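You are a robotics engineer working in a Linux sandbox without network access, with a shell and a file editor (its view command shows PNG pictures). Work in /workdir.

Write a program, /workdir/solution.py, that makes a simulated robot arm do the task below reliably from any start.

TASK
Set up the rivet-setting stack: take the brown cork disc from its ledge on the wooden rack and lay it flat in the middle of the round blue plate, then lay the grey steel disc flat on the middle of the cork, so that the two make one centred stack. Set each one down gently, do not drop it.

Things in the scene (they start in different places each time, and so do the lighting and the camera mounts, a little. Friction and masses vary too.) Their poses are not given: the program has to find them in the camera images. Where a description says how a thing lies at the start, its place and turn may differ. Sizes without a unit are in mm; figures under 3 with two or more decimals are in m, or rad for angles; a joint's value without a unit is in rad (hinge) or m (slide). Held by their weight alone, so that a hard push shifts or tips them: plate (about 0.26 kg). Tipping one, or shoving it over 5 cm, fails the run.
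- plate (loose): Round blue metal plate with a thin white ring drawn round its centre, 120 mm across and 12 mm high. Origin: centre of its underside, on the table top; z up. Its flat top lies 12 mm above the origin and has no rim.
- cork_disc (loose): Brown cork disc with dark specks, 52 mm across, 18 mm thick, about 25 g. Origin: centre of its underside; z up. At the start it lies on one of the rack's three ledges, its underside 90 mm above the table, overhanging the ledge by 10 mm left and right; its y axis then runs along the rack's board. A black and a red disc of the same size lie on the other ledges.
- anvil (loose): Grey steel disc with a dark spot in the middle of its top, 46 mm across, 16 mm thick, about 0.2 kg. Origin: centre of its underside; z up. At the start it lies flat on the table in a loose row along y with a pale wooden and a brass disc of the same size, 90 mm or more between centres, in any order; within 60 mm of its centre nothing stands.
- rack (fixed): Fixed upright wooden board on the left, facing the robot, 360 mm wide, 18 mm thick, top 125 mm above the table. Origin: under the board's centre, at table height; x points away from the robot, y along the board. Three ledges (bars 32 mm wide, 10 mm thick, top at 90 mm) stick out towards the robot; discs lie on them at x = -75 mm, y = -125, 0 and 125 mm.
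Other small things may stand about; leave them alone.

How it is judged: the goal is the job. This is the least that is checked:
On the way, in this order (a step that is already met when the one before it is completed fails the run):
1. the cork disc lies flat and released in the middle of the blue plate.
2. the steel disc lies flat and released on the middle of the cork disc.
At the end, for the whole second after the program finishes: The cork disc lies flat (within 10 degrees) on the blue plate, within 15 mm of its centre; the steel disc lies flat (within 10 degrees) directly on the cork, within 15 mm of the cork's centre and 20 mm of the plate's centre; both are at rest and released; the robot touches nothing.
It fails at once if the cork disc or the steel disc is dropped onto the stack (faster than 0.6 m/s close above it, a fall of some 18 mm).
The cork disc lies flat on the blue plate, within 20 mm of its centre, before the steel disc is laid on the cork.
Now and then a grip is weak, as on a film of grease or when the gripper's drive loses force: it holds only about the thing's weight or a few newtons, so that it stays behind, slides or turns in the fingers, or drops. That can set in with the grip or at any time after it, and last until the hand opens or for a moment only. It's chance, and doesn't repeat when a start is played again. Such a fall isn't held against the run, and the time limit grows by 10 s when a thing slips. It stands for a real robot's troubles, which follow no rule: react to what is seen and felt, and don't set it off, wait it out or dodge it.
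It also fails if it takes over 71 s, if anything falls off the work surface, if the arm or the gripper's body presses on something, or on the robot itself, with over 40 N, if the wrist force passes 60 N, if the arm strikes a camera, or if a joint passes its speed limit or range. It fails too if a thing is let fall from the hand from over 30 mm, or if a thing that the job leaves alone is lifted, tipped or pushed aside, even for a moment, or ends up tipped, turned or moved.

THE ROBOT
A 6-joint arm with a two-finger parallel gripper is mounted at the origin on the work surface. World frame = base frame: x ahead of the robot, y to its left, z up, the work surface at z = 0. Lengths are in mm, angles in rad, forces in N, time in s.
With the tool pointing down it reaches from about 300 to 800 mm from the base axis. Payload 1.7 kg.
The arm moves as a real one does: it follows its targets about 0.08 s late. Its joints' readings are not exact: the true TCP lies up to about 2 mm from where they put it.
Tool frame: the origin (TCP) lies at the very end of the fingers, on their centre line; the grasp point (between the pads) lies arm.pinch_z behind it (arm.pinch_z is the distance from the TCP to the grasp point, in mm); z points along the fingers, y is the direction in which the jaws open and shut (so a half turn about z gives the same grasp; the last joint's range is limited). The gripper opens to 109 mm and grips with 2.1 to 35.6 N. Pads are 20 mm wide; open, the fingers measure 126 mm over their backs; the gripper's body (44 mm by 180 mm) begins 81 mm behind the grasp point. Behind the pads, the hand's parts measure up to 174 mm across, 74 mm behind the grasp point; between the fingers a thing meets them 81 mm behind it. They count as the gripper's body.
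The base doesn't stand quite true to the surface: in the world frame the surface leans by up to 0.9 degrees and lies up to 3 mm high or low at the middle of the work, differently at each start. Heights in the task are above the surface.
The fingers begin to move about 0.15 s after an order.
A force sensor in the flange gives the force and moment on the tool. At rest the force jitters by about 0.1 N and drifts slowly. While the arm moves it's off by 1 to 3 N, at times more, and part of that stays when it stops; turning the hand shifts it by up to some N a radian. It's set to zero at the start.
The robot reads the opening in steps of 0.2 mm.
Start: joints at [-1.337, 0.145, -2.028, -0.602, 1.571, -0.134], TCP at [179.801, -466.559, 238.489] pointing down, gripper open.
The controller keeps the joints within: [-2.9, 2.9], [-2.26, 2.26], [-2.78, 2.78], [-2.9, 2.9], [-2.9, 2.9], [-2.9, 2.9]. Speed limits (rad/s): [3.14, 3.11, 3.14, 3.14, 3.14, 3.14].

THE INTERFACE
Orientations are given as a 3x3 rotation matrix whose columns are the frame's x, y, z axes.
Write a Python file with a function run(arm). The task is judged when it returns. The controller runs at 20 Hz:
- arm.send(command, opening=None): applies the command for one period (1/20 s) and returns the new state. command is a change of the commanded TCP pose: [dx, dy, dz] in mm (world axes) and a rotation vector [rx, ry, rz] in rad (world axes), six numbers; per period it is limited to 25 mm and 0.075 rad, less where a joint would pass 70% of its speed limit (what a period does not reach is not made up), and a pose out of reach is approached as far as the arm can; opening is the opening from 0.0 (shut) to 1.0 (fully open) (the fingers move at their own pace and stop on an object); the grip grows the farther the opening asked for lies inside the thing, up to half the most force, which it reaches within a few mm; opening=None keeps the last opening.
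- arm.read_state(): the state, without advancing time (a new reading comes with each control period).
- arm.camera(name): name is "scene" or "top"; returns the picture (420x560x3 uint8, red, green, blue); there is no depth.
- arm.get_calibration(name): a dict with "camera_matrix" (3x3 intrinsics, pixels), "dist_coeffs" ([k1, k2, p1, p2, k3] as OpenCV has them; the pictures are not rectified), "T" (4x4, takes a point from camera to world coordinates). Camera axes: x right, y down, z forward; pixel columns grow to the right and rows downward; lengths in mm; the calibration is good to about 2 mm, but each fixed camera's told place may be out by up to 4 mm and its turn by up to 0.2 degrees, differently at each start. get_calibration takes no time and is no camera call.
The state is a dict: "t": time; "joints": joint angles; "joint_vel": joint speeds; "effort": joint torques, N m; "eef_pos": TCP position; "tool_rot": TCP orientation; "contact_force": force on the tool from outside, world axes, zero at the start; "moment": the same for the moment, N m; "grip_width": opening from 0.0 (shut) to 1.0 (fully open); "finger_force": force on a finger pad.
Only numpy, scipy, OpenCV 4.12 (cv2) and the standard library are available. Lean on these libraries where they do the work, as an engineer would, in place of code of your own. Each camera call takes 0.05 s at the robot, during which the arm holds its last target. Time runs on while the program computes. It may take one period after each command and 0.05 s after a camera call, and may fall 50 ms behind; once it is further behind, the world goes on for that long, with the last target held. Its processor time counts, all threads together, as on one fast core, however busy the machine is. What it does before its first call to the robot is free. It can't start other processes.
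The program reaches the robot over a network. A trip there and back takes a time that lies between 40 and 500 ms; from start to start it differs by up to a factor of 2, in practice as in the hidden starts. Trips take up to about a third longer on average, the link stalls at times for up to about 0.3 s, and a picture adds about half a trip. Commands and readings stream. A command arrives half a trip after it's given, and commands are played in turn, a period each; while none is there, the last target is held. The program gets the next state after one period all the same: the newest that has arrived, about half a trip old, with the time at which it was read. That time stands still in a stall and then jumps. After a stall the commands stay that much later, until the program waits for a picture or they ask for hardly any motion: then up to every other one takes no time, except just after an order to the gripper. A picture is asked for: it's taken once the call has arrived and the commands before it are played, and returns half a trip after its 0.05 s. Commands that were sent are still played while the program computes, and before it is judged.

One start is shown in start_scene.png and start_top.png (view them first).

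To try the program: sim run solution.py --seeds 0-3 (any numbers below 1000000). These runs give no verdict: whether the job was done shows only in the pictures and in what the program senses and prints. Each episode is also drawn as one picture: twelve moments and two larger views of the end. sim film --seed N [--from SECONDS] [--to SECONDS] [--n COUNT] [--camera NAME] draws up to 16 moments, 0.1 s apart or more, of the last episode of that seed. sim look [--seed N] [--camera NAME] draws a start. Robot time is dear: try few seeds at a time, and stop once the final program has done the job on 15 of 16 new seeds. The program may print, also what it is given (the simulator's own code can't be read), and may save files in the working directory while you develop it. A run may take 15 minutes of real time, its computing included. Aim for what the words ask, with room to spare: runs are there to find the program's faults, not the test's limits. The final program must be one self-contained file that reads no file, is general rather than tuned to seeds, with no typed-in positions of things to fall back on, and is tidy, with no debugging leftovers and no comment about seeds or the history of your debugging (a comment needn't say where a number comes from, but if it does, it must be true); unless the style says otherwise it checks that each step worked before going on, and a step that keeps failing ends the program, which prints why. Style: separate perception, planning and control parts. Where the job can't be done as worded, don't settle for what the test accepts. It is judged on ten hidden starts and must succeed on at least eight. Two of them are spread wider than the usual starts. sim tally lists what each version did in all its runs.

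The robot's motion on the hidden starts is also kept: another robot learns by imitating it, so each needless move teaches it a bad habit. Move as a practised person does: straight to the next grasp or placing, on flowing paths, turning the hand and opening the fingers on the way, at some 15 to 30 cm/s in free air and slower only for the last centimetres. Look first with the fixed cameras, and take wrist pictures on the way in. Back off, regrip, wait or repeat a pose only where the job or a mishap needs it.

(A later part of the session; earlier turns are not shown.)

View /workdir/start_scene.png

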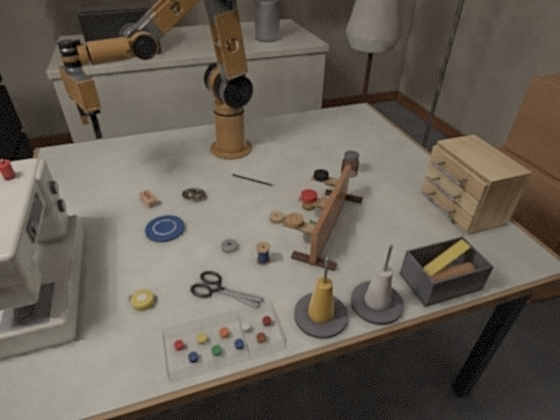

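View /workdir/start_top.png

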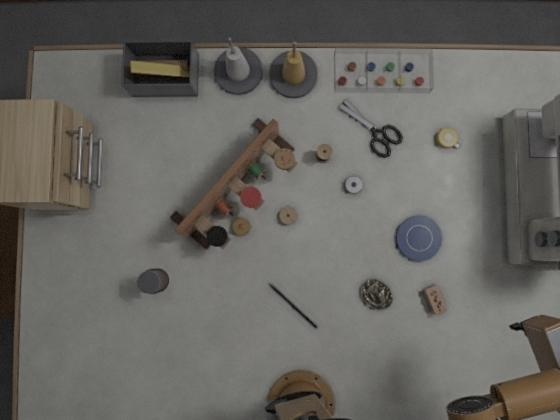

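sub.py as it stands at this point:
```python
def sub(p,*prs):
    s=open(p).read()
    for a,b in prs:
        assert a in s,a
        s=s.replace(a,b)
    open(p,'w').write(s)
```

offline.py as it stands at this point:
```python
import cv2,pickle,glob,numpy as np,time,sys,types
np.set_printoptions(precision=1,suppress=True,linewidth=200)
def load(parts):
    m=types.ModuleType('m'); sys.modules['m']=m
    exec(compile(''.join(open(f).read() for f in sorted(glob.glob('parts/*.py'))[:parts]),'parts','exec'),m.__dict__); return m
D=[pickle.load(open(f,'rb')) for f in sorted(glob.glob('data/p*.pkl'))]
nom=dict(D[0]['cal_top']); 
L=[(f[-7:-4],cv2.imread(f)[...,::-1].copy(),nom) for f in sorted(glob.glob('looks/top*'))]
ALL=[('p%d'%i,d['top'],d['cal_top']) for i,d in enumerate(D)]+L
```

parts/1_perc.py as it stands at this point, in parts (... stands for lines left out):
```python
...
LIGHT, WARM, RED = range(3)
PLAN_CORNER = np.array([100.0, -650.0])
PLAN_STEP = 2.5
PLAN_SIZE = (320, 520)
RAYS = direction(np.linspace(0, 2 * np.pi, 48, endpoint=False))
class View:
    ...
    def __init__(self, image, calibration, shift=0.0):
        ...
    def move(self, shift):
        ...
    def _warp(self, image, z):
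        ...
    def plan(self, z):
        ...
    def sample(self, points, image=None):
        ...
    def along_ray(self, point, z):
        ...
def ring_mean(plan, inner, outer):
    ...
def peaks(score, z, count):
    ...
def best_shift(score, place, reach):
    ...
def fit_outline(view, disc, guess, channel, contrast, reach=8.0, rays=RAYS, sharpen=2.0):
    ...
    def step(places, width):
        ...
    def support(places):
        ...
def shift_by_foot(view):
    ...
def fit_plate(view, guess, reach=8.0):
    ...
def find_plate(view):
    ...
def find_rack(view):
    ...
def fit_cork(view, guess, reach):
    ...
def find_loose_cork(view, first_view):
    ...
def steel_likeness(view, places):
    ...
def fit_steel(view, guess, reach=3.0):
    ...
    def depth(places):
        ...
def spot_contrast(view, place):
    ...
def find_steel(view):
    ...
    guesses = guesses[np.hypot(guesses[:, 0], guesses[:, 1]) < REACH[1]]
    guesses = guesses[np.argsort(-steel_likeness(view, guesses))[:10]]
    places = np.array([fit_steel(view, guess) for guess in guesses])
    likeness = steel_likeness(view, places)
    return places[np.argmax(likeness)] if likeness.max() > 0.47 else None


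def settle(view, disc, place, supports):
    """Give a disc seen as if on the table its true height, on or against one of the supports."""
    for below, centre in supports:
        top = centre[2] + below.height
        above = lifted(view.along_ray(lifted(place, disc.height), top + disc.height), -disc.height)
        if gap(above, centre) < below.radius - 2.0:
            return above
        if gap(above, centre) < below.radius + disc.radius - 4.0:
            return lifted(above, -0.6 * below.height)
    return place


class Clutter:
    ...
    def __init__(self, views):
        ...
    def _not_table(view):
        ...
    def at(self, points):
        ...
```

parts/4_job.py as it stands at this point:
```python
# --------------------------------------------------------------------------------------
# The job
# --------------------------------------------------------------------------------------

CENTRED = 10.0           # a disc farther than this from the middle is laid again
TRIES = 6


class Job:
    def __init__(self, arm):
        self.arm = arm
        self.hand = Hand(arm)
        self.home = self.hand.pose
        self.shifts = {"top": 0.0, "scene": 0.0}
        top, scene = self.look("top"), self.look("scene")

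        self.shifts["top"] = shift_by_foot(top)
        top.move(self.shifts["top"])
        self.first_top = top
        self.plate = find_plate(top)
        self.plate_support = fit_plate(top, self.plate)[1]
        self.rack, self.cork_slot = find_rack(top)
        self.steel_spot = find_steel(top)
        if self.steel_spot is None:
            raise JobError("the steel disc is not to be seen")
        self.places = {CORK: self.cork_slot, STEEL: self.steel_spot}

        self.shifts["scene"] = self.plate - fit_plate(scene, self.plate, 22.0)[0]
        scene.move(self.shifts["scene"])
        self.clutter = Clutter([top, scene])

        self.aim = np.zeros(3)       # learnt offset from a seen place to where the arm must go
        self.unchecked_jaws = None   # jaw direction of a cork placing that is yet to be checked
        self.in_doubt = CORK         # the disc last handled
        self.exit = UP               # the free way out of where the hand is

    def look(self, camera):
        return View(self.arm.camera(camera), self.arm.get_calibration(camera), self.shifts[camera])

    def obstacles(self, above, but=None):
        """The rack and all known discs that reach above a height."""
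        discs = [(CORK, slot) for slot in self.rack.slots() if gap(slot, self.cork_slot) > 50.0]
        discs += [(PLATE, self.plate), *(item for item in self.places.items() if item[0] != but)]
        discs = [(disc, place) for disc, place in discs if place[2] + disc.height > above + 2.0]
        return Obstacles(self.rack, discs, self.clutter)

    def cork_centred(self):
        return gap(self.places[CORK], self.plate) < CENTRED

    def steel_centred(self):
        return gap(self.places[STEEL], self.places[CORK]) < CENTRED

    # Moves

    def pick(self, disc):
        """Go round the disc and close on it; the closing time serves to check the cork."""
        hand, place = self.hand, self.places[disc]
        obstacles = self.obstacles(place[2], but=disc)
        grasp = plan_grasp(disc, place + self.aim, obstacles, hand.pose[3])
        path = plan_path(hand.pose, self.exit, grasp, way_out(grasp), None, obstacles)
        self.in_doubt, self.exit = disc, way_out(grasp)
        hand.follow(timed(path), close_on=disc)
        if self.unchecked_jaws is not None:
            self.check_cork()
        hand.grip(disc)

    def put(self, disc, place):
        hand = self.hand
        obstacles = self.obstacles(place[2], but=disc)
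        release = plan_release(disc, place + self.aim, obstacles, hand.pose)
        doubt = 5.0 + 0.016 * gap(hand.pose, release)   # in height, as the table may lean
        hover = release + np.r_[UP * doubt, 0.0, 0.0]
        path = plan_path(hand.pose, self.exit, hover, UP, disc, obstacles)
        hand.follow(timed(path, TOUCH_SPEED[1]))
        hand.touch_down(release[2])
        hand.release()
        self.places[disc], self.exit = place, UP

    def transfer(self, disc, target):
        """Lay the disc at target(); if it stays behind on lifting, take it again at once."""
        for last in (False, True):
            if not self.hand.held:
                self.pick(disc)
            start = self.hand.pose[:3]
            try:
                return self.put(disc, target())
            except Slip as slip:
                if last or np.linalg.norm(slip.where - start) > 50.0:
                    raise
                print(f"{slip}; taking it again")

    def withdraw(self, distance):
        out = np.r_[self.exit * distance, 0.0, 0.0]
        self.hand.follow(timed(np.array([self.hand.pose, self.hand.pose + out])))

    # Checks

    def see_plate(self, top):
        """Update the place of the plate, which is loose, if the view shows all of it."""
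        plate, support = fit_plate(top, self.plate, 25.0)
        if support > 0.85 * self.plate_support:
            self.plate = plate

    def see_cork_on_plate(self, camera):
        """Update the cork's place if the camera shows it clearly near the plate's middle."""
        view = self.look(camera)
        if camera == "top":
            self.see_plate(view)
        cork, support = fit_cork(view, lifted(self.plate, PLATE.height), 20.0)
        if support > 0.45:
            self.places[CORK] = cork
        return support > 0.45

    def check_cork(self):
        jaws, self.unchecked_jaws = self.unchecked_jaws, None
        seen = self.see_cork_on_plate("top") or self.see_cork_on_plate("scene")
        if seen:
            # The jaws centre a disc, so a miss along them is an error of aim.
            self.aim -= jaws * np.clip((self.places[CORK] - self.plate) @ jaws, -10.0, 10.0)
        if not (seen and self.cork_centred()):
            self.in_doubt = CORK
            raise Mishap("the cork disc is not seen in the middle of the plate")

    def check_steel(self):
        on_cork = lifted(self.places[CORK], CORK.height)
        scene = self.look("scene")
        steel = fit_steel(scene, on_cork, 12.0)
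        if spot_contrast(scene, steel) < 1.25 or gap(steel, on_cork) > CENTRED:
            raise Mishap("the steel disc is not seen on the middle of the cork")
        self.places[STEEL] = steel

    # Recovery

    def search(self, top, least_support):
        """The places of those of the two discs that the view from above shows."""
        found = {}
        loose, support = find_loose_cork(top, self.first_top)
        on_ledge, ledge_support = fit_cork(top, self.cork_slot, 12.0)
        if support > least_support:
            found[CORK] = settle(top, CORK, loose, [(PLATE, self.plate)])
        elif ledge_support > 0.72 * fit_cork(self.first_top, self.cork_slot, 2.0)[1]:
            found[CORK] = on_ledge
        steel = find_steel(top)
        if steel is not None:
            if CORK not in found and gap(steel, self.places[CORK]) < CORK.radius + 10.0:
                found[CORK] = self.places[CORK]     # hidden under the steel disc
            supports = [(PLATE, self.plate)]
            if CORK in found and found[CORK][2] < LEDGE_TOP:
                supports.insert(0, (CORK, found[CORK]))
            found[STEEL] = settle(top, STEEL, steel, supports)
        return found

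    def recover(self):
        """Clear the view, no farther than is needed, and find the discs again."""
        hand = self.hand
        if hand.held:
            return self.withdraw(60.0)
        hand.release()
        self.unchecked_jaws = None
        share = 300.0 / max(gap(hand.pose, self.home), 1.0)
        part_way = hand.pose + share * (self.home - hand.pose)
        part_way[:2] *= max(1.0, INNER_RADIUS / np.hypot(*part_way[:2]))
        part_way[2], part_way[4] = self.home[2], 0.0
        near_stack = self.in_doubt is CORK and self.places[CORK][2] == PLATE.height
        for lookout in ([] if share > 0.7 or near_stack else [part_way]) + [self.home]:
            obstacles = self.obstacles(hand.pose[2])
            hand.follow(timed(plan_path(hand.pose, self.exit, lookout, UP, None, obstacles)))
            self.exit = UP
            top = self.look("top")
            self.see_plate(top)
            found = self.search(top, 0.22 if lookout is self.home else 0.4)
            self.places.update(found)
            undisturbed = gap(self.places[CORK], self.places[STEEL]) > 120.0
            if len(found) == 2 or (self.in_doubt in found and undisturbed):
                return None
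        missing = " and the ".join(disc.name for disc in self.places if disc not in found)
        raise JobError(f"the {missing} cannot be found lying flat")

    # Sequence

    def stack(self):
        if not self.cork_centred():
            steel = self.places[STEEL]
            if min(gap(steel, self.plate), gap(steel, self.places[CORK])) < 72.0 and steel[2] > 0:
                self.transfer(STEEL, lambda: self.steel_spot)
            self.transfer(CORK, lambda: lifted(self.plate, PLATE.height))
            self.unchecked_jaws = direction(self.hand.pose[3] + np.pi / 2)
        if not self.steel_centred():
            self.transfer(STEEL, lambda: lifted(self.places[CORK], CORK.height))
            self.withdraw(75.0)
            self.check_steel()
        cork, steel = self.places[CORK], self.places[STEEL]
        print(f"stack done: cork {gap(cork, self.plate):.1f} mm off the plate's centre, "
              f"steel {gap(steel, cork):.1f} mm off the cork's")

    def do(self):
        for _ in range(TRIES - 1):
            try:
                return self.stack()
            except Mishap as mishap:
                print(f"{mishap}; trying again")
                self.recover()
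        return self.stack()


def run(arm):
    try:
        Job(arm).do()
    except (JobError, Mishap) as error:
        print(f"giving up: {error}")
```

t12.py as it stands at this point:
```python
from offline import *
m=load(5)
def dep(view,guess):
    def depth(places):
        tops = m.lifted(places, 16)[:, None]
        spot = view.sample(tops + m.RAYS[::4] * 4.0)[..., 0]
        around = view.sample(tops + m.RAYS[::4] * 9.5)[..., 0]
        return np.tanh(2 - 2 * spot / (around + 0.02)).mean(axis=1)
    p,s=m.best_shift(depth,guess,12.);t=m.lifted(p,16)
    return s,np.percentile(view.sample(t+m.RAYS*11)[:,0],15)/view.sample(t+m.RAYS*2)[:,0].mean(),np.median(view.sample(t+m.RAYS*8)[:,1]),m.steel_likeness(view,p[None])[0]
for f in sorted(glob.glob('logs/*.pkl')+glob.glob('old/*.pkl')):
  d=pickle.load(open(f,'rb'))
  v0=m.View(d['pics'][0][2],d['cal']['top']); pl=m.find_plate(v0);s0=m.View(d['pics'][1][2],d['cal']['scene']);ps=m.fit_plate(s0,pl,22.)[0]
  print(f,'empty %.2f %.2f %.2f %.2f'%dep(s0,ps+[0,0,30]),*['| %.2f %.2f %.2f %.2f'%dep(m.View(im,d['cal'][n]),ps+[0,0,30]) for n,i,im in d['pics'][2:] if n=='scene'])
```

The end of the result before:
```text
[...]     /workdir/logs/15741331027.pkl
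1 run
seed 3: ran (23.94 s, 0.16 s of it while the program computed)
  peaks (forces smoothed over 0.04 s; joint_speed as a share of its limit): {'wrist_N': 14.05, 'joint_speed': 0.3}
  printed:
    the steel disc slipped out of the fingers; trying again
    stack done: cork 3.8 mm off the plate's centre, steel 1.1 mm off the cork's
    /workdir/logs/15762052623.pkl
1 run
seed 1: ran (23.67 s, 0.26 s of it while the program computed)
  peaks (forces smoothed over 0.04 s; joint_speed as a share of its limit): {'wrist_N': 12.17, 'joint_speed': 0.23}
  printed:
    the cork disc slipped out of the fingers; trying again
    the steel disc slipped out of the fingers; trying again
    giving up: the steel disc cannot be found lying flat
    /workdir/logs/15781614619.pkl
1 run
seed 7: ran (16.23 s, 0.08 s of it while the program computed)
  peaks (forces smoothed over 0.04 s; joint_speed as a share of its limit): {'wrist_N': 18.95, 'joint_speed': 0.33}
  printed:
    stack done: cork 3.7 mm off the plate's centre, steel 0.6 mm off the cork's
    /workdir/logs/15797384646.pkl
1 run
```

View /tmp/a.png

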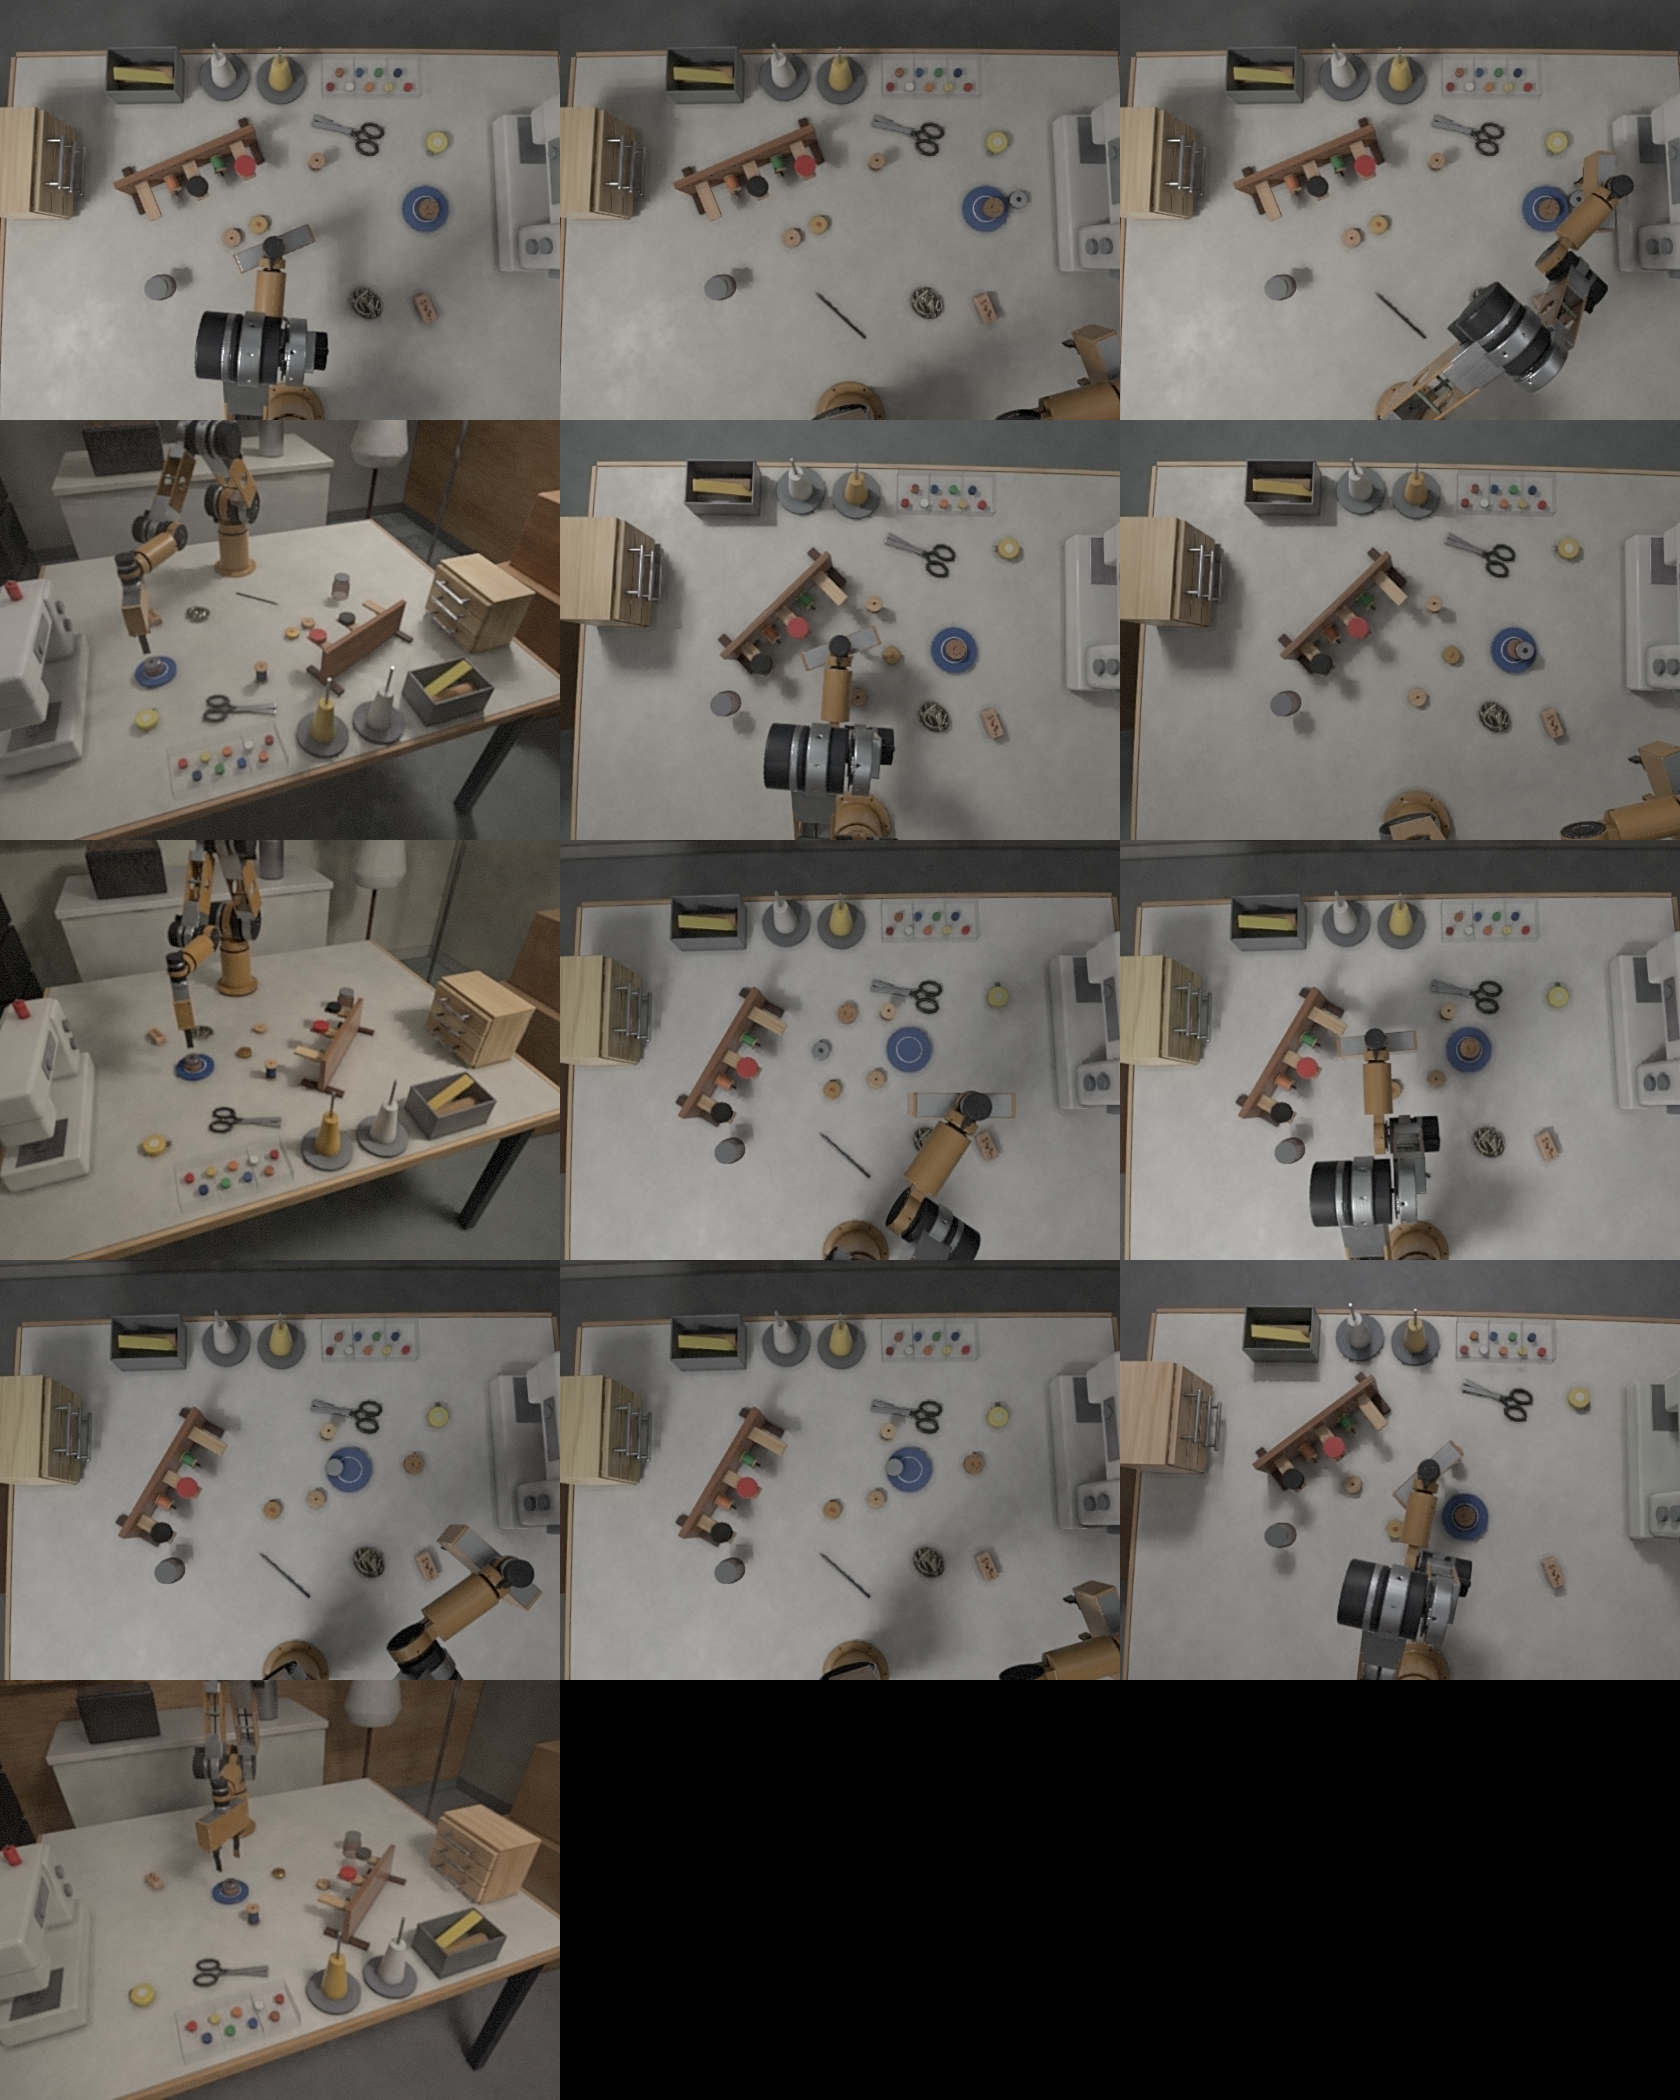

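```bash
cd /workdir; python3 - <<'E'
from sub import sub
sub('parts/1_perc.py',
('''def settle(''','''def find_overturned_steel(view, first_view):
    """A plain grey disc that has turned up since the first view, at table height, or None."""
    def edges(source):
        steps = cv2.morphologyEx(source.plan(STEEL.height), cv2.MORPH_GRADIENT, np.ones((3, 3)))
        return np.clip(steps[..., LIGHT] / 0.15 + steps[..., WARM] / 0.15 - 0.4, 0, 1)

    def rim(places, source=view):
        edge = lifted(places, STEEL.height)[:, None] + RAYS * STEEL.radius
        step = np.abs(source.sample(edge - RAYS * 2.0) - source.sample(edge + RAYS * 2.0))
        return np.tanh(step[..., LIGHT] / 0.15 + step[..., WARM] / 0.1).mean(axis=1)

    now = edges(view)
    score = ring_mean(now - 0.5 * edges(first_view), 21, 27) - ring_mean(now, 0, 16)
    for guess in peaks(score, 0.0, 6):
        place, support = best_shift(rim, guess, 6.0)
        face = view.sample(lifted(place, STEEL.height) + RAYS * np.c_[[5.0, 11.0, 17.0]][:, None])
        light, warm, _ = np.median(face, axis=(0, 1))
        plain = light > 0.45 and -0.07 < warm < 0.04 and face[..., LIGHT].std() < 0.08 * light
        if plain and support > max(0.5, rim(place[None], first_view)[0] + 0.15):
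            return place
    return None


def settle('''))
sub('parts/4_job.py',
('''    def search(self, top, least_support):
        """The places of those of the two discs that the view from above shows."""''','''    def search(self, top, unobstructed):
        """The places of those of the two discs that the view from above shows.

        Fainter signs count when the arm is wholly out of the view.
        """'''),
("if support > least_support:","if support > (0.22 if unobstructed else 0.4):"),
("self.search(top, 0.22 if lookout is self.home else 0.4)","self.search(top, lookout is self.home)"),
('''        steel = find_steel(top)
        if steel is not None:
            if CORK''','''        steel = find_steel(top)
        if steel is None and unobstructed:
            steel = find_overturned_steel(top, self.first_top)
            if steel is not None:
                print("the steel disc lies with its spot downwards")
        if steel is not None:
            if CORK'''))
E
cat > t16.py <<'E'
from offline import *
m=load(5)
for f in sorted(glob.glob('logs/*.pkl')+glob.glob('old/*.pkl')):
  d=pickle.load(open(f,'rb'));cal=d['cal']['top']
  v0=m.View(d['pics'][0][2],cal)
  for n,i,im in d['pics'][2:]:
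    if n!='top':continue
    v=m.View(im,cal);s=m.find_steel(v)
    if s is not None:
        T=np.linalg.inv(cal['T']);uv=cv2.projectPoints(s[None]+[0,0,16.],cv2.Rodrigues(T[:3,:3])[0],T[:3,3],cal['camera_matrix'],cal['dist_coeffs'])[0].ravel()
        k=np.zeros(im.shape[:2],np.uint8);cv2.circle(k,tuple(np.round(uv).astype(int)),5,255,-1);v=m.View(cv2.inpaint(im,k,1,cv2.INPAINT_NS),cal)
    print(f,'first',m.find_steel(v0)[:2],'spot',s,'blank',m.find_overturned_steel(v,v0))
E
python3 t16.py
```

```text
logs/15741331027.pkl first [425.9  34.1] spot None blank [188.8 -18.2   0. ]
logs/15741331027.pkl first [425.9  34.1] spot [ 550.2 -440.7    0. ] blank [ 552.4 -438.1    0. ]
logs/15741331027.pkl first [425.9  34.1] spot [ 550.2 -440.7    0. ] blank [ 172.5 -261.1    0. ]
logs/15762052623.pkl first [450.4  45.1] spot None blank None
logs/15762052623.pkl first [450.4  45.1] spot [ 456.6 -276.2    0. ] blank [ 456.2 -275.3    0. ]
logs/15781614619.pkl first [523.4  86.4] spot [523.8  86.3   0. ] blank None
logs/15781614619.pkl first [523.4  86.4] spot None blank [125.6 136.5   0. ]
logs/15781614619.pkl first [523.4  86.4] spot None blank [ 528.6 -104.5    0. ]
logs/15781614619.pkl first [523.4  86.4] spot None blank [ 528.5 -104.6    0. ]
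logs/15797384646.pkl first [495.6 -20.9] spot None blank [162.8 -65.2   0. ]
old/14665601721.pkl first [523.4  86.4] spot None blank [162.1  25.9   0. ]
old/14665601721.pkl first [523.4  86.4] spot None blank None
old/14668237174.pkl first [425.9  34.1] spot None blank None
old/14668237174.pkl first [425.9  34.1] spot None blank None
old/15088600981.pkl first [552.7 173.2] spot [552.7 172.4   0. ] blank None
old/15107561088.pkl first [508.9 242.3] spot [509.2 242.3   0. ] blank [268.3 205.2   0. ]
old/15126076258.pkl first [450.4  45.1] spot None blank None
old/15130124799.pkl first [467.5 135.5] spot None blank [427.2 221.2   0. ]
old/15214175488.pkl first [519.4  57.2] spot [519.1  57.2   0. ] blank None
old/15214175488.pkl first [519.4  57.2] spot None blank [103.4   1.    0. ]
old/15214175488.pkl first [519.4  57.2] spot [ 529.9 -106.3    0. ] blank [ 528.9 -103.7    0. ]
old/15214579178.pkl first [501.8 -60.6] spot [501.7 -60.6   0. ] blank None
old/15214579178.pkl first [501.8 -60.6] spot None blank [181.2   1.7   0. ]
old/15214579178.pkl first [501.8 -60.6] spot [ 548.2 -180.7    0. ] blank None
old/15237050622.pkl first [538.7 -78.1] spot None blank [ 123.8 -111.5    0. ]
old/15372106354.pkl first [417.9  19.6] spot None blank [171.3 -69.5   0. ]
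old/15372566162.pkl first [390.9 253.3] spot None blank [171.2 253.3   0. ]
old/15372862462.pkl first [421.8   2.4] spot None blank [468.1 -19.1   0. ]
old/15374170393.pkl first [510.  122.2] spot None blank [138.7  57.1   0. ]
old/15374170393.pkl first [510.  122.2] spot [ 399.2 -297.6    0. ] blank [ 399.  -297.2    0. ]
old/15388411632.pkl first [381.  260.6] spot None blank [119.9 215.2   0. ]
old/15391066992.pkl first [564.6   1.6] spot None blank [283.2  14.5   0. ]
old/15391470192.pkl first [551.1 107.2] spot [551.1 107.    0. ] blank None
old/15394158991.pkl first [479.4  34.4] spot None blank None
```

```bash
cd /workdir; sed -i 's/support > max(0.5, rim/support > max(0.4, rim/' parts/1_perc.py; cat parts/*.py > solution.py; wc -l solution.py; awk 'length>100' solution.py; python3 -m pyflakes solution.py 2>&1 | head; sed -n '/^# Planning/,$p' solution.py
```

```text
955 solution.py
# Planning. A hand pose is [x, y, z, heading, tilt]: the jaws open across the heading,
# and a positive tilt swings the fingertips from straight down towards the heading.
# --------------------------------------------------------------------------------------

PERIOD = 0.05
FULL_OPENING = 109.0
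OPENING = 76.0           # of the jaws when they go round a disc
TIP_ROOM = 4.5           # from the disc's underside up to the fingertips
SAFE_GAP = 14.0          # wanted between the hand and whatever it passes
TRAVEL_HEIGHT = 95.0
ARCH_RAISES = ((0, 0), (25, 0), (0, 25), (50, 25), (25, 50), (85, 50), (50, 85), (100, 100),
               (-20, 0), (0, -20), (-20, -20))      # of a path's two corners, tried in turn
STRAIGHT = 25.0          # length of the straight way into and out of a grasp
SPEED, ACCELERATION = 280.0, 700.0
JOINT_SPEED = 1.4
TURN_RADIUS = 240.0      # a turn of 1 rad counts as this much travel
INNER_RADIUS = 380.0     # paths bow round the base at this distance
TILTS = np.radians([0.0, 12.0, 22.0, 30.0, 36.0, 40.0, 43.0, 46.0, 49.0])
SHOULDER_HEIGHT, UPPER_ARM, FOREARM = 278.0, 360.0, 290.0
WRIST_LINK, TOOL_LENGTH, SIDE_OFFSET = 202.0, 233.0, 67.0
JOINT_RANGES = np.array([2.9, 2.26, 2.78, 2.9, 2.9, 2.9]) - 0.06


def orientation(poses):
    angles = np.stack([poses[..., 3], -poses[..., 4], np.full(poses.shape[:-1], np.pi)], axis=-1)
    return Rotation.from_euler("ZYX", angles)


def way_out(poses):
    """Unit vector(s) from the fingertips towards the wrist."""
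    return -orientation(poses).as_matrix()[..., 2]


def posture(poses):
    """Joint angles (the last one roughly) and the centre of the fourth joint for each pose.

    That joint, at the rear of the wrist link, sinks towards the table as the hand tilts outwards.
    """
    axis = way_out(poses)
    wrist = poses[:, :3] + TOOL_LENGTH * axis
    radius = np.maximum(np.hypot(wrist[:, 0], wrist[:, 1]), SIDE_OFFSET)
    q1 = np.arctan2(wrist[:, 1], wrist[:, 0]) - np.arcsin(SIDE_OFFSET / radius)
    ahead = direction(q1)
    pitch = np.arctan2(-np.sum(axis * ahead, axis=1), axis[:, 2])
    fourth = wrist - WRIST_LINK * (ahead * np.cos(pitch)[:, None] + np.outer(np.sin(pitch), UP))
    out, up = np.sum(fourth * ahead, axis=1), fourth[:, 2] - SHOULDER_HEIGHT
    elbow = (out ** 2 + up ** 2 - UPPER_ARM ** 2 - FOREARM ** 2) / (2 * UPPER_ARM * FOREARM)
    q3 = -np.arccos(np.clip(elbow, -1, 1))
    q2 = np.arctan2(out, up) + np.arctan2(FOREARM * np.sin(q3), UPPER_ARM + FOREARM * np.cos(q3))
    q4 = np.pi / 2 - pitch - q2 + q3
    q5 = np.arccos(np.sum(axis * np.cross(UP, ahead), axis=1))
    return np.column_stack([q1, q2, q3, q4, q5, q1 - poses[:, 3]]), fourth


def strained(angles, fourth):
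    """Whether a posture nears a joint's limit, or its wrist link nears the table or the base."""
    at_base = (np.hypot(fourth[:, 0], fourth[:, 1]) < 140.0) & (fourth[:, 2] < 220.0)
    return (np.abs(angles) > JOINT_RANGES).any(axis=1) | (fourth[:, 2] < 65.0) | at_base


def hand_points(held=None):
    """Points on the fingers, body, wrist and held disc, in the tool frame."""
    half_opening = OPENING / 2 if held is None else held.radius
    fingers = [(x, side * (half_opening + y * np.interp(back, (20, 50), (8.5, 17.0))), -back)
               for x, side, y, back in product((-10, 10), (-1, 1), (0, 1), np.arange(0, 85, 12))]
    body = [(x, y, -back) for x, y, back
            in product((-22, 0, 22), np.linspace(-90, 90, 13), (92, 108, 126, 146, 170))
            if x or back == 92 or abs(y) == 90]
    slides = [(x, side * (half_opening + y), -85)
              for x, side, y in product((-18, 18), (-1, 1), (0, 16, 32))]
    wrist = [lifted(ray * 30, -back) for ray in RAYS[::6] for back in (190, 230)]
    disc = [] if held is None else lifted(RAYS[::4] * held.radius, TIP_ROOM)
    return np.array([*fingers, *slides, *body, *wrist, *disc], float)


def swept(poses, points):
    """World coordinates (poses, points, 3) of tool-frame points."""
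    return points @ orientation(poses).as_matrix().transpose(0, 2, 1) + poses[:, None, :3]


class Obstacles:
    """The rack as boxes, and discs as upright cylinders."""

    BOXES = np.array(
        [[(-9, -180, 0), (9, 180, BOARD_TOP)]]
        + [[(-108, y - 16, 80), (0, y + 16, LEDGE_TOP)] for y in SLOT_YS]
        + [[(-46, y - 16, 40), (0, y + 16, 76)] for y in (-62.5, 62.5)]     # spools
        + [[(-63, y - 5, 50), (0, y + 5, 68)] for y in (-62.5, 62.5)]       # their pegs
        + [[(-67, y - 14, 0), (67, y + 14, 15)] for y in (-165, 165)])      # feet

    def __init__(self, rack, discs, clutter):
        self.rack, self.discs, self.clutter = rack, discs, clutter

    def clearance(self, points):
        """Least distance to any obstacle for each set of points; 0 when touching."""
        x, y, z = np.moveaxis(self.rack.to_local(points), -1, 0).astype(np.float32)
        squares = []
        for low, high in self.BOXES.tolist():
            squares.append(sum((axis - np.clip(axis, a, b)) ** 2
                               for axis, a, b in zip((x, y, z), low, high)).min(axis=-1))
        for disc, place in self.discs:
            cx, cy, cz = self.rack.to_local(place).tolist()
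            squares.append((np.maximum(np.hypot(x - cx, y - cy) - disc.radius, 0) ** 2
                            + (z - np.clip(z, cz, cz + disc.height)) ** 2).min(axis=-1))
        return np.sqrt(np.min(squares, axis=0))


def headings_at(place, preferred):
    """Headings within the last joint's range at a place, spaced about the preferred one."""
    headings = preferred + np.radians(np.arange(-180, 181, 6))
    return headings[np.abs(headings - np.arctan2(place[1], place[0])) < 2.2]


def tip_height(tilt):
    """Height of the TCP above the held disc's underside; a tilt lowers a fingertip's corner."""
    return TIP_ROOM + 8.0 * np.sin(tilt)


def poses_at(place, headings, tilt):
    """Hand poses whose pads close on a disc lying at the place."""
    ahead = direction(headings) * 5.0 * np.sin(tilt)
    return np.column_stack([lifted(place, tip_height(tilt)) + ahead, headings,
                            np.full(len(headings), tilt)])


def rate_poses(poses, obstacles, preferred):
    """Cost and clearance of open-handed poses; the cost is infinite for impossible ones."""
    points = hand_points()
    there, backed_off = swept(poses, points), swept(poses, lifted(points, -45.0))
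    clearance = np.minimum(obstacles.clearance(there), obstacles.clearance(backed_off))
    crowding = obstacles.clutter.at(there).sum(axis=1)
    angles, joint = posture(poses)
    cost = (0.6 * np.maximum(SAFE_GAP - clearance, 0)
            + 0.25 * np.maximum(crowding - crowding.min() - 5.0, 0)
            + 0.05 * np.maximum(130.0 - joint[:, 2], 0)
            + np.abs(poses[:, 3] - preferred) + 4.0 * poses[:, 4])
    return np.where((clearance < 3.0) | strained(angles, joint), np.inf, cost), clearance


def plan_grasp(disc, place, obstacles, preferred):
    """The grasp with room round the hand that needs the least turning and tilting."""
    if not REACH[0] < np.hypot(place[0], place[1]) < REACH[1]:
        raise JobError(f"the {disc.name} lies out of reach")
    if place[2] >= LEDGE_TOP:
        return poses_at(place, np.array([obstacles.rack.yaw]), 0.0)[0]
    best, least = None, np.inf
    for tilt in TILTS:
        poses = poses_at(place, headings_at(place, preferred), tilt)
        cost, clearance = rate_poses(poses, obstacles, preferred)
        i = np.argmin(cost)
        if cost[i] < least:
            best, least = poses[i], cost[i]
            if clearance[i] >= SAFE_GAP:
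                break
    if best is None:
        raise JobError(f"there is no room for the hand at the {disc.name}")
    return best


def plan_release(disc, place, obstacles, grasp):
    """The pose that lays the held disc flat at the place, with the tilt it was taken with.

    An upright hand turns as little as it can; a tilted one swings round with the arm.
    """
    preferred = grasp[3]
    if grasp[4] > 0.0:
        preferred += np.arctan2(place[1], place[0]) - np.arctan2(grasp[1], grasp[0])
    poses = poses_at(place, headings_at(place, preferred), grasp[4])
    cost, _ = rate_poses(poses, obstacles, preferred)
    if np.isinf(cost.min()):
        raise JobError(f"there is no room for the hand to set the {disc.name} down")
    return poses[np.argmin(cost)]


def bow_round_base(points, b, c):
    """Push the part of a path that runs from b to c outwards where it nears the base."""
    line = (c - b)[:2]
    share = np.clip((points[:, :2] - b[:2]) @ line / (line @ line + 1e-6), 0, 1)
    bulge = 4 * share * (1 - share)
    radius = np.hypot(points[:, 0], points[:, 1])
    lack = min(INNER_RADIUS, np.hypot(*b[:2]), np.hypot(*c[:2])) - radius
    inner = np.argmin(radius)
    outwards = np.r_[points[inner, :2] / radius[inner], 0.0]
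    return points + np.outer(bulge, outwards) * max(np.max(lack / np.maximum(bulge, 0.3)), 0.0)


def arch(start, start_way, start_height, goal, goal_way, goal_height):
    """Closely spaced poses: straight out of the start, over in one curve, straight in."""
    a, d = start[:3], goal[:3]
    b = a + start_way * max(start_height - a[2], 0.0) / start_way[2]
    c = d + goal_way * max(goal_height - d[2], 0.0) / goal_way[2]
    rise, across, fall = (np.linalg.norm(v) + 1e-6 for v in (b - a, c - b, d - c))
    bend = min(0.5, 80.0 / across)
    leave = a + (b - a) * min(0.5, STRAIGHT / rise)
    enter = d + (c - d) * min(0.5, STRAIGHT / fall)
    over_b, over_c = b + (c - b) * bend, c + (b - c) * bend
    controls = [a, (a + leave) / 2, leave, b, over_b, (over_b + over_c) / 2,
                over_c, c, enter, (enter + d) / 2, d]
    knots = [0, 0, 0, 1, 1, 2, 2, 3, 3, 4, 4, 5, 5, 5]
    progress = np.linspace(0, 5, 301)
    points = bow_round_base(BSpline(knots, controls, 2)(progress), b, c)
    length = np.r_[0, np.cumsum(np.linalg.norm(np.diff(points, axis=0), axis=1) + 1e-6)]
    turned = np.interp(length, np.interp([1.3, 3.7], progress, length), [0, 1])
    turned = turned * turned * (3 - 2 * turned)
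    angles = start[3:] + np.outer(turned, goal[3:] - start[3:])
    return np.column_stack([points, angles])


def resample(path, spacing):
    """Poses evenly spaced along a path, and the distance to each."""
    moves = np.diff(path, axis=0) * [1, 1, 1, TURN_RADIUS, TURN_RADIUS]
    length = np.r_[0, np.cumsum(np.linalg.norm(moves, axis=1) + 1e-6)]
    even = np.linspace(0, length[-1], max(int(length[-1] / spacing), 2) + 1)
    return np.column_stack([np.interp(even, length, column) for column in path.T]), even


def plan_path(start, start_way, goal, goal_way, held, obstacles):
    """The lowest arch from start to goal that keeps its distance from the obstacles."""
    points = hand_points(held)
    tight = []
    for extras in ARCH_RAISES:
        heights = [np.clip(pose[2] + 50, TRAVEL_HEIGHT, BOARD_TOP + 25) + extra
                   for pose, extra in zip((start, goal), extras)]
        path = arch(start, start_way, heights[0], goal, goal_way, heights[1])
        poses, length = resample(path, 12.0)
        clearance = obstacles.clearance(swept(poses, points))
        wanted = np.minimum(SAFE_GAP, np.minimum(clearance[0] + 0.15 * length,
                                                 clearance[-1] + 0.15 * length[::-1]))
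        angles, joint = posture(poses)
        if strained(angles, joint).any():
            continue
        sag = min(joint[0, 2], joint[-1, 2], 130.0) - joint[:, 2].min()
        shortfall = max(np.max(wanted - clearance), sag)
        if shortfall < 3.0:
            return path
        if clearance[1:-1].min() > 2.0:
            tight.append((shortfall, path))
    if not tight:
        raise JobError("there is no free path for the hand")
    return min(tight, key=lambda entry: entry[0])[1]


def timed(path, end_speed=0.0):
    """One pose per period along a path: quick in the open, easing out and in."""
    poses, length = resample(path, 2.0)
    step = length[1]
    tangent = np.gradient(poses[:, :3], step, axis=0)
    curvature = np.linalg.norm(np.gradient(tangent, step, axis=0), axis=1) + 1e-9
    speed = np.minimum(SPEED, np.sqrt(1.5 * ACCELERATION / curvature))
    joint_rate = np.abs(np.gradient(posture(poses)[0], step, axis=0)).max(axis=1) + 1e-9
    speed = np.minimum(speed, JOINT_SPEED / joint_rate)
    speed = np.minimum(speed, 30.0 + 6.0 * np.minimum(length, length[::-1]))
    speed[0], speed[-1] = 0.0, end_speed
    gain = 2 * ACCELERATION * length
    squared = np.minimum.accumulate(speed ** 2 - gain) + gain
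    squared = np.minimum.accumulate((squared + gain)[::-1])[::-1] - gain
    speed = np.sqrt(np.maximum(squared, 0))
    times = np.r_[0, np.cumsum(2 * step / (speed[1:] + speed[:-1]))]
    ticks = np.linspace(0, times[-1], int(np.ceil(times[-1] / PERIOD)) + 1)[1:]
    return np.column_stack([np.interp(ticks, times, column) for column in poses.T])


# --------------------------------------------------------------------------------------
# Control
# --------------------------------------------------------------------------------------

TOUCH_SPEED = (12.0, 30.0)   # at the height where contact is expected, and well above it
TOUCH_FORCE = 2.0
LANDING_FORCE = 6.0
BUMP_FORCE = 14.0
SQUEEZE = 14.0               # how far inside a disc the jaws are sent


class Mishap(Exception):
    """A step did not go as planned; the job looks again and carries on."""


class Slip(Mishap):
    """The held disc left the fingers when the TCP was at `where`."""

    def __init__(self, disc, where):
        super().__init__(f"the {disc.name} slipped out of the fingers")
        self.where = where


class Hand:
    """Streams poses to the arm and watches the grip and the wrist force."""

    def __init__(self, arm):
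        self.arm = arm
        self.state = arm.read_state()
        tool_x = np.asarray(self.state["tool_rot"])[:, 0]
        self.pose = np.r_[self.state["eef_pos"], np.arctan2(tool_x[1], tool_x[0]), 0.0]
        self.velocity = np.zeros(5)
        self.forces = deque([self.state["contact_force"]], maxlen=21)
        self.opening = OPENING
        self.held = None

    @property
    def width(self):
        return self.state["grip_width"] * FULL_OPENING

    @property
    def push(self):
        """Force on the tool, less the sensor's recent level."""
        return self.state["contact_force"] - np.median(self.forces, axis=0)

    def step(self, pose):
        turn = (orientation(pose) * orientation(self.pose).inv()).as_rotvec()
        self.state = self.arm.send(np.r_[pose[:3] - self.pose[:3], turn],
                                   self.opening / FULL_OPENING)
        self.velocity, self.pose = pose - self.pose, pose
        self.forces.append(self.state["contact_force"])

    def rise(self, height):
        self.step(self.pose + np.r_[UP * height, 0.0, 0.0])

    def check_grip(self):
        if self.held and self.width < 2 * self.held.radius - 5.0:
            slip = Slip(self.held, np.array(self.state["eef_pos"]))
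            self.held, self.opening = None, OPENING
            for _ in range(3):
                self.step(self.pose + 0.55 * self.velocity)
            raise slip

    def follow(self, poses, close_on=None):
        """Play the poses; stops early if the last, downward stretch meets a support.

        With close_on, the jaws are ordered shut so that they start to move on arrival.
        """
        for i, pose in enumerate(poses):
            if close_on and i >= len(poses) - 2:
                self.opening = 2 * close_on.radius - SQUEEZE
            self.step(pose)
            self.check_grip()
            landing = gap(pose, poses[-1]) < 2.0 and self.velocity[2] < 0
            if self.held and landing and self.push[2] > LANDING_FORCE:
                return
            if np.linalg.norm(self.push) > BUMP_FORCE:
                for earlier in poses[max(i - 6, 0):i][::-1]:
                    self.step(earlier)
                raise Mishap("the hand met something on its way")

    def grip(self, disc):
        """Wait for the jaws to stop on the disc, easing off if the fingertips bear down."""
        widths, eased = [self.width], 0.0
        for _ in range(40):
            ease = 0.7 if self.push[2] > LANDING_FORCE and eased < 3.0 else 0.0
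            eased += ease
            self.rise(ease)
            widths.append(self.width)
            if self.width < 2 * disc.radius + 3.0 and np.ptp(widths[-3:]) < 0.5:
                break
        if abs(self.width - 2 * disc.radius) > 3.5:
            raise Mishap(f"the jaws closed to {self.width:.0f} mm, not on the {disc.name}")
        self.held = disc

    def touch_down(self, expected):
        """Creep down until the held disc bears on something, then take the load off it."""
        felt = 0
        while felt < 2 and self.push[2] < 2 * TOUCH_FORCE:
            height = self.pose[2] - expected
            if height < -35.0:
                raise JobError(f"nothing was felt under the {self.held.name}")
            keeping_up = self.state["eef_pos"][2] - self.pose[2] < 9.0
            speed = np.interp(height, (2.0, 12.0), TOUCH_SPEED) if keeping_up and not felt else 0.0
            self.rise(-speed * PERIOD)
            self.check_grip()
            felt = felt + 1 if self.push[2] > TOUCH_FORCE else 0
        self.rise(np.clip(self.state["eef_pos"][2] - self.pose[2], 0.0, 8.0))

    def release(self):
        """Open the jaws, easing upwards as they part so that no fingertip drags the plate."""
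        clear = min(self.width + 6.0, OPENING - 2.0)
        self.held, self.opening = None, OPENING
        for tick in range(40):
            if self.width > clear:
                break
            self.rise(0.6 if 0 < tick < 6 else 0.0)


# --------------------------------------------------------------------------------------
# The job
# --------------------------------------------------------------------------------------

CENTRED = 10.0           # a disc farther than this from the middle is laid again
TRIES = 6


class Job:
    def __init__(self, arm):
        self.arm = arm
        self.hand = Hand(arm)
        self.home = self.hand.pose
        self.shifts = {"top": 0.0, "scene": 0.0}
        top, scene = self.look("top"), self.look("scene")

        self.shifts["top"] = shift_by_foot(top)
        top.move(self.shifts["top"])
        self.first_top = top
        self.plate = find_plate(top)
        self.plate_support = fit_plate(top, self.plate)[1]
        self.rack, self.cork_slot = find_rack(top)
        self.steel_spot = find_steel(top)
        if self.steel_spot is None:
            raise JobError("the steel disc is not to be seen")
        self.places = {CORK: self.cork_slot, STEEL: self.steel_spot}

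        self.shifts["scene"] = self.plate - fit_plate(scene, self.plate, 22.0)[0]
        scene.move(self.shifts["scene"])
        self.clutter = Clutter([top, scene])

        self.aim = np.zeros(3)       # learnt offset from a seen place to where the arm must go
        self.unchecked_jaws = None   # jaw direction of a cork placing that is yet to be checked
        self.in_doubt = CORK         # the disc last handled
        self.exit = UP               # the free way out of where the hand is

    def look(self, camera):
        return View(self.arm.camera(camera), self.arm.get_calibration(camera), self.shifts[camera])

    def obstacles(self, above, but=None):
        """The rack and all known discs that reach above a height."""
        discs = [(CORK, slot) for slot in self.rack.slots() if gap(slot, self.cork_slot) > 50.0]
        discs += [(PLATE, self.plate), *(item for item in self.places.items() if item[0] != but)]
        discs = [(disc, place) for disc, place in discs if place[2] + disc.height > above + 2.0]
        return Obstacles(self.rack, discs, self.clutter)

    def cork_centred(self):
        return gap(self.places[CORK], self.plate) < CENTRED

    def steel_centred(self):
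        return gap(self.places[STEEL], self.places[CORK]) < CENTRED

    # Moves

    def pick(self, disc):
        """Go round the disc and close on it; the closing time serves to check the cork."""
        hand, place = self.hand, self.places[disc]
        obstacles = self.obstacles(place[2], but=disc)
        grasp = plan_grasp(disc, place + self.aim, obstacles, hand.pose[3])
        path = plan_path(hand.pose, self.exit, grasp, way_out(grasp), None, obstacles)
        self.in_doubt, self.exit = disc, way_out(grasp)
        hand.follow(timed(path), close_on=disc)
        if self.unchecked_jaws is not None:
            self.check_cork()
        hand.grip(disc)

    def put(self, disc, place):
        hand = self.hand
        obstacles = self.obstacles(place[2], but=disc)
        release = plan_release(disc, place + self.aim, obstacles, hand.pose)
        doubt = 5.0 + 0.016 * gap(hand.pose, release)   # in height, as the table may lean
        hover = release + np.r_[UP * doubt, 0.0, 0.0]
        path = plan_path(hand.pose, self.exit, hover, UP, disc, obstacles)
        hand.follow(timed(path, TOUCH_SPEED[1]))
        hand.touch_down(release[2])
        hand.release()
        self.places[disc], self.exit = place, UP

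    def transfer(self, disc, target):
        """Lay the disc at target(); if it stays behind on lifting, take it again at once."""
        for last in (False, True):
            if not self.hand.held:
                self.pick(disc)
            start = self.hand.pose[:3]
            try:
                return self.put(disc, target())
            except Slip as slip:
                if last or np.linalg.norm(slip.where - start) > 50.0:
                    raise
                print(f"{slip}; taking it again")

    def withdraw(self, distance):
        out = np.r_[self.exit * distance, 0.0, 0.0]
        self.hand.follow(timed(np.array([self.hand.pose, self.hand.pose + out])))

    # Checks

    def see_plate(self, top):
        """Update the place of the plate, which is loose, if the view shows all of it."""
        plate, support = fit_plate(top, self.plate, 25.0)
        if support > 0.85 * self.plate_support:
            self.plate = plate

    def see_cork_on_plate(self, camera):
        """Update the cork's place if the camera shows it clearly near the plate's middle."""
        view = self.look(camera)
        if camera == "top":
            self.see_plate(view)
        cork, support = fit_cork(view, lifted(self.plate, PLATE.height), 20.0)
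        if support > 0.45:
            self.places[CORK] = cork
        return support > 0.45

    def check_cork(self):
        jaws, self.unchecked_jaws = self.unchecked_jaws, None
        seen = self.see_cork_on_plate("top") or self.see_cork_on_plate("scene")
        if seen:
            # The jaws centre a disc, so a miss along them is an error of aim.
            self.aim -= jaws * np.clip((self.places[CORK] - self.plate) @ jaws, -10.0, 10.0)
        if not (seen and self.cork_centred()):
            self.in_doubt = CORK
            raise Mishap("the cork disc is not seen in the middle of the plate")

    def check_steel(self):
        on_cork = lifted(self.places[CORK], CORK.height)
        scene = self.look("scene")
        steel = fit_steel(scene, on_cork, 12.0)
        if spot_contrast(scene, steel) < 1.25 or gap(steel, on_cork) > CENTRED:
            raise Mishap("the steel disc is not seen on the middle of the cork")
        self.places[STEEL] = steel

    # Recovery

    def search(self, top, unobstructed):
        """The places of those of the two discs that the view from above shows.

        Fainter signs count when the arm is wholly out of the view.
        """
        found = {}
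        loose, support = find_loose_cork(top, self.first_top)
        on_ledge, ledge_support = fit_cork(top, self.cork_slot, 12.0)
        if support > (0.22 if unobstructed else 0.4):
            found[CORK] = settle(top, CORK, loose, [(PLATE, self.plate)])
        elif ledge_support > 0.72 * fit_cork(self.first_top, self.cork_slot, 2.0)[1]:
            found[CORK] = on_ledge
        steel = find_steel(top)
        if steel is None and unobstructed:
            steel = find_overturned_steel(top, self.first_top)
            if steel is not None:
                print("the steel disc lies with its spot downwards")
        if steel is not None:
            if CORK not in found and gap(steel, self.places[CORK]) < CORK.radius + 10.0:
                found[CORK] = self.places[CORK]     # hidden under the steel disc
            supports = [(PLATE, self.plate)]
            if CORK in found and found[CORK][2] < LEDGE_TOP:
                supports.insert(0, (CORK, found[CORK]))
            found[STEEL] = settle(top, STEEL, steel, supports)
        return found

    def recover(self):
        """Clear the view, no farther than is needed, and find the discs again."""
        hand = self.hand
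        if hand.held:
            return self.withdraw(60.0)
        hand.release()
        self.unchecked_jaws = None
        share = 300.0 / max(gap(hand.pose, self.home), 1.0)
        part_way = hand.pose + share * (self.home - hand.pose)
        part_way[:2] *= max(1.0, INNER_RADIUS / np.hypot(*part_way[:2]))
        part_way[2], part_way[4] = self.home[2], 0.0
        near_stack = self.in_doubt is CORK and self.places[CORK][2] == PLATE.height
        for lookout in ([] if share > 0.7 or near_stack else [part_way]) + [self.home]:
            obstacles = self.obstacles(hand.pose[2])
            hand.follow(timed(plan_path(hand.pose, self.exit, lookout, UP, None, obstacles)))
            self.exit = UP
            top = self.look("top")
            self.see_plate(top)
            found = self.search(top, lookout is self.home)
            self.places.update(found)
            undisturbed = gap(self.places[CORK], self.places[STEEL]) > 120.0
            if len(found) == 2 or (self.in_doubt in found and undisturbed):
                return None
        missing = " and the ".join(disc.name for disc in self.places if disc not in found)
        raise JobError(f"the {missing} cannot be found lying flat")

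    # Sequence

    def stack(self):
        if not self.cork_centred():
            steel = self.places[STEEL]
            if min(gap(steel, self.plate), gap(steel, self.places[CORK])) < 72.0 and steel[2] > 0:
                self.transfer(STEEL, lambda: self.steel_spot)
            self.transfer(CORK, lambda: lifted(self.plate, PLATE.height))
            self.unchecked_jaws = direction(self.hand.pose[3] + np.pi / 2)
        if not self.steel_centred():
            self.transfer(STEEL, lambda: lifted(self.places[CORK], CORK.height))
            self.withdraw(75.0)
            self.check_steel()
        cork, steel = self.places[CORK], self.places[STEEL]
        print(f"stack done: cork {gap(cork, self.plate):.1f} mm off the plate's centre, "
              f"steel {gap(steel, cork):.1f} mm off the cork's")

    def do(self):
        for _ in range(TRIES - 1):
            try:
                return self.stack()
            except Mishap as mishap:
                print(f"{mishap}; trying again")
                self.recover()
        return self.stack()


def run(arm):
    try:
        Job(arm).do()
    except (JobError, Mishap) as error:
        print(f"giving up: {error}")
```

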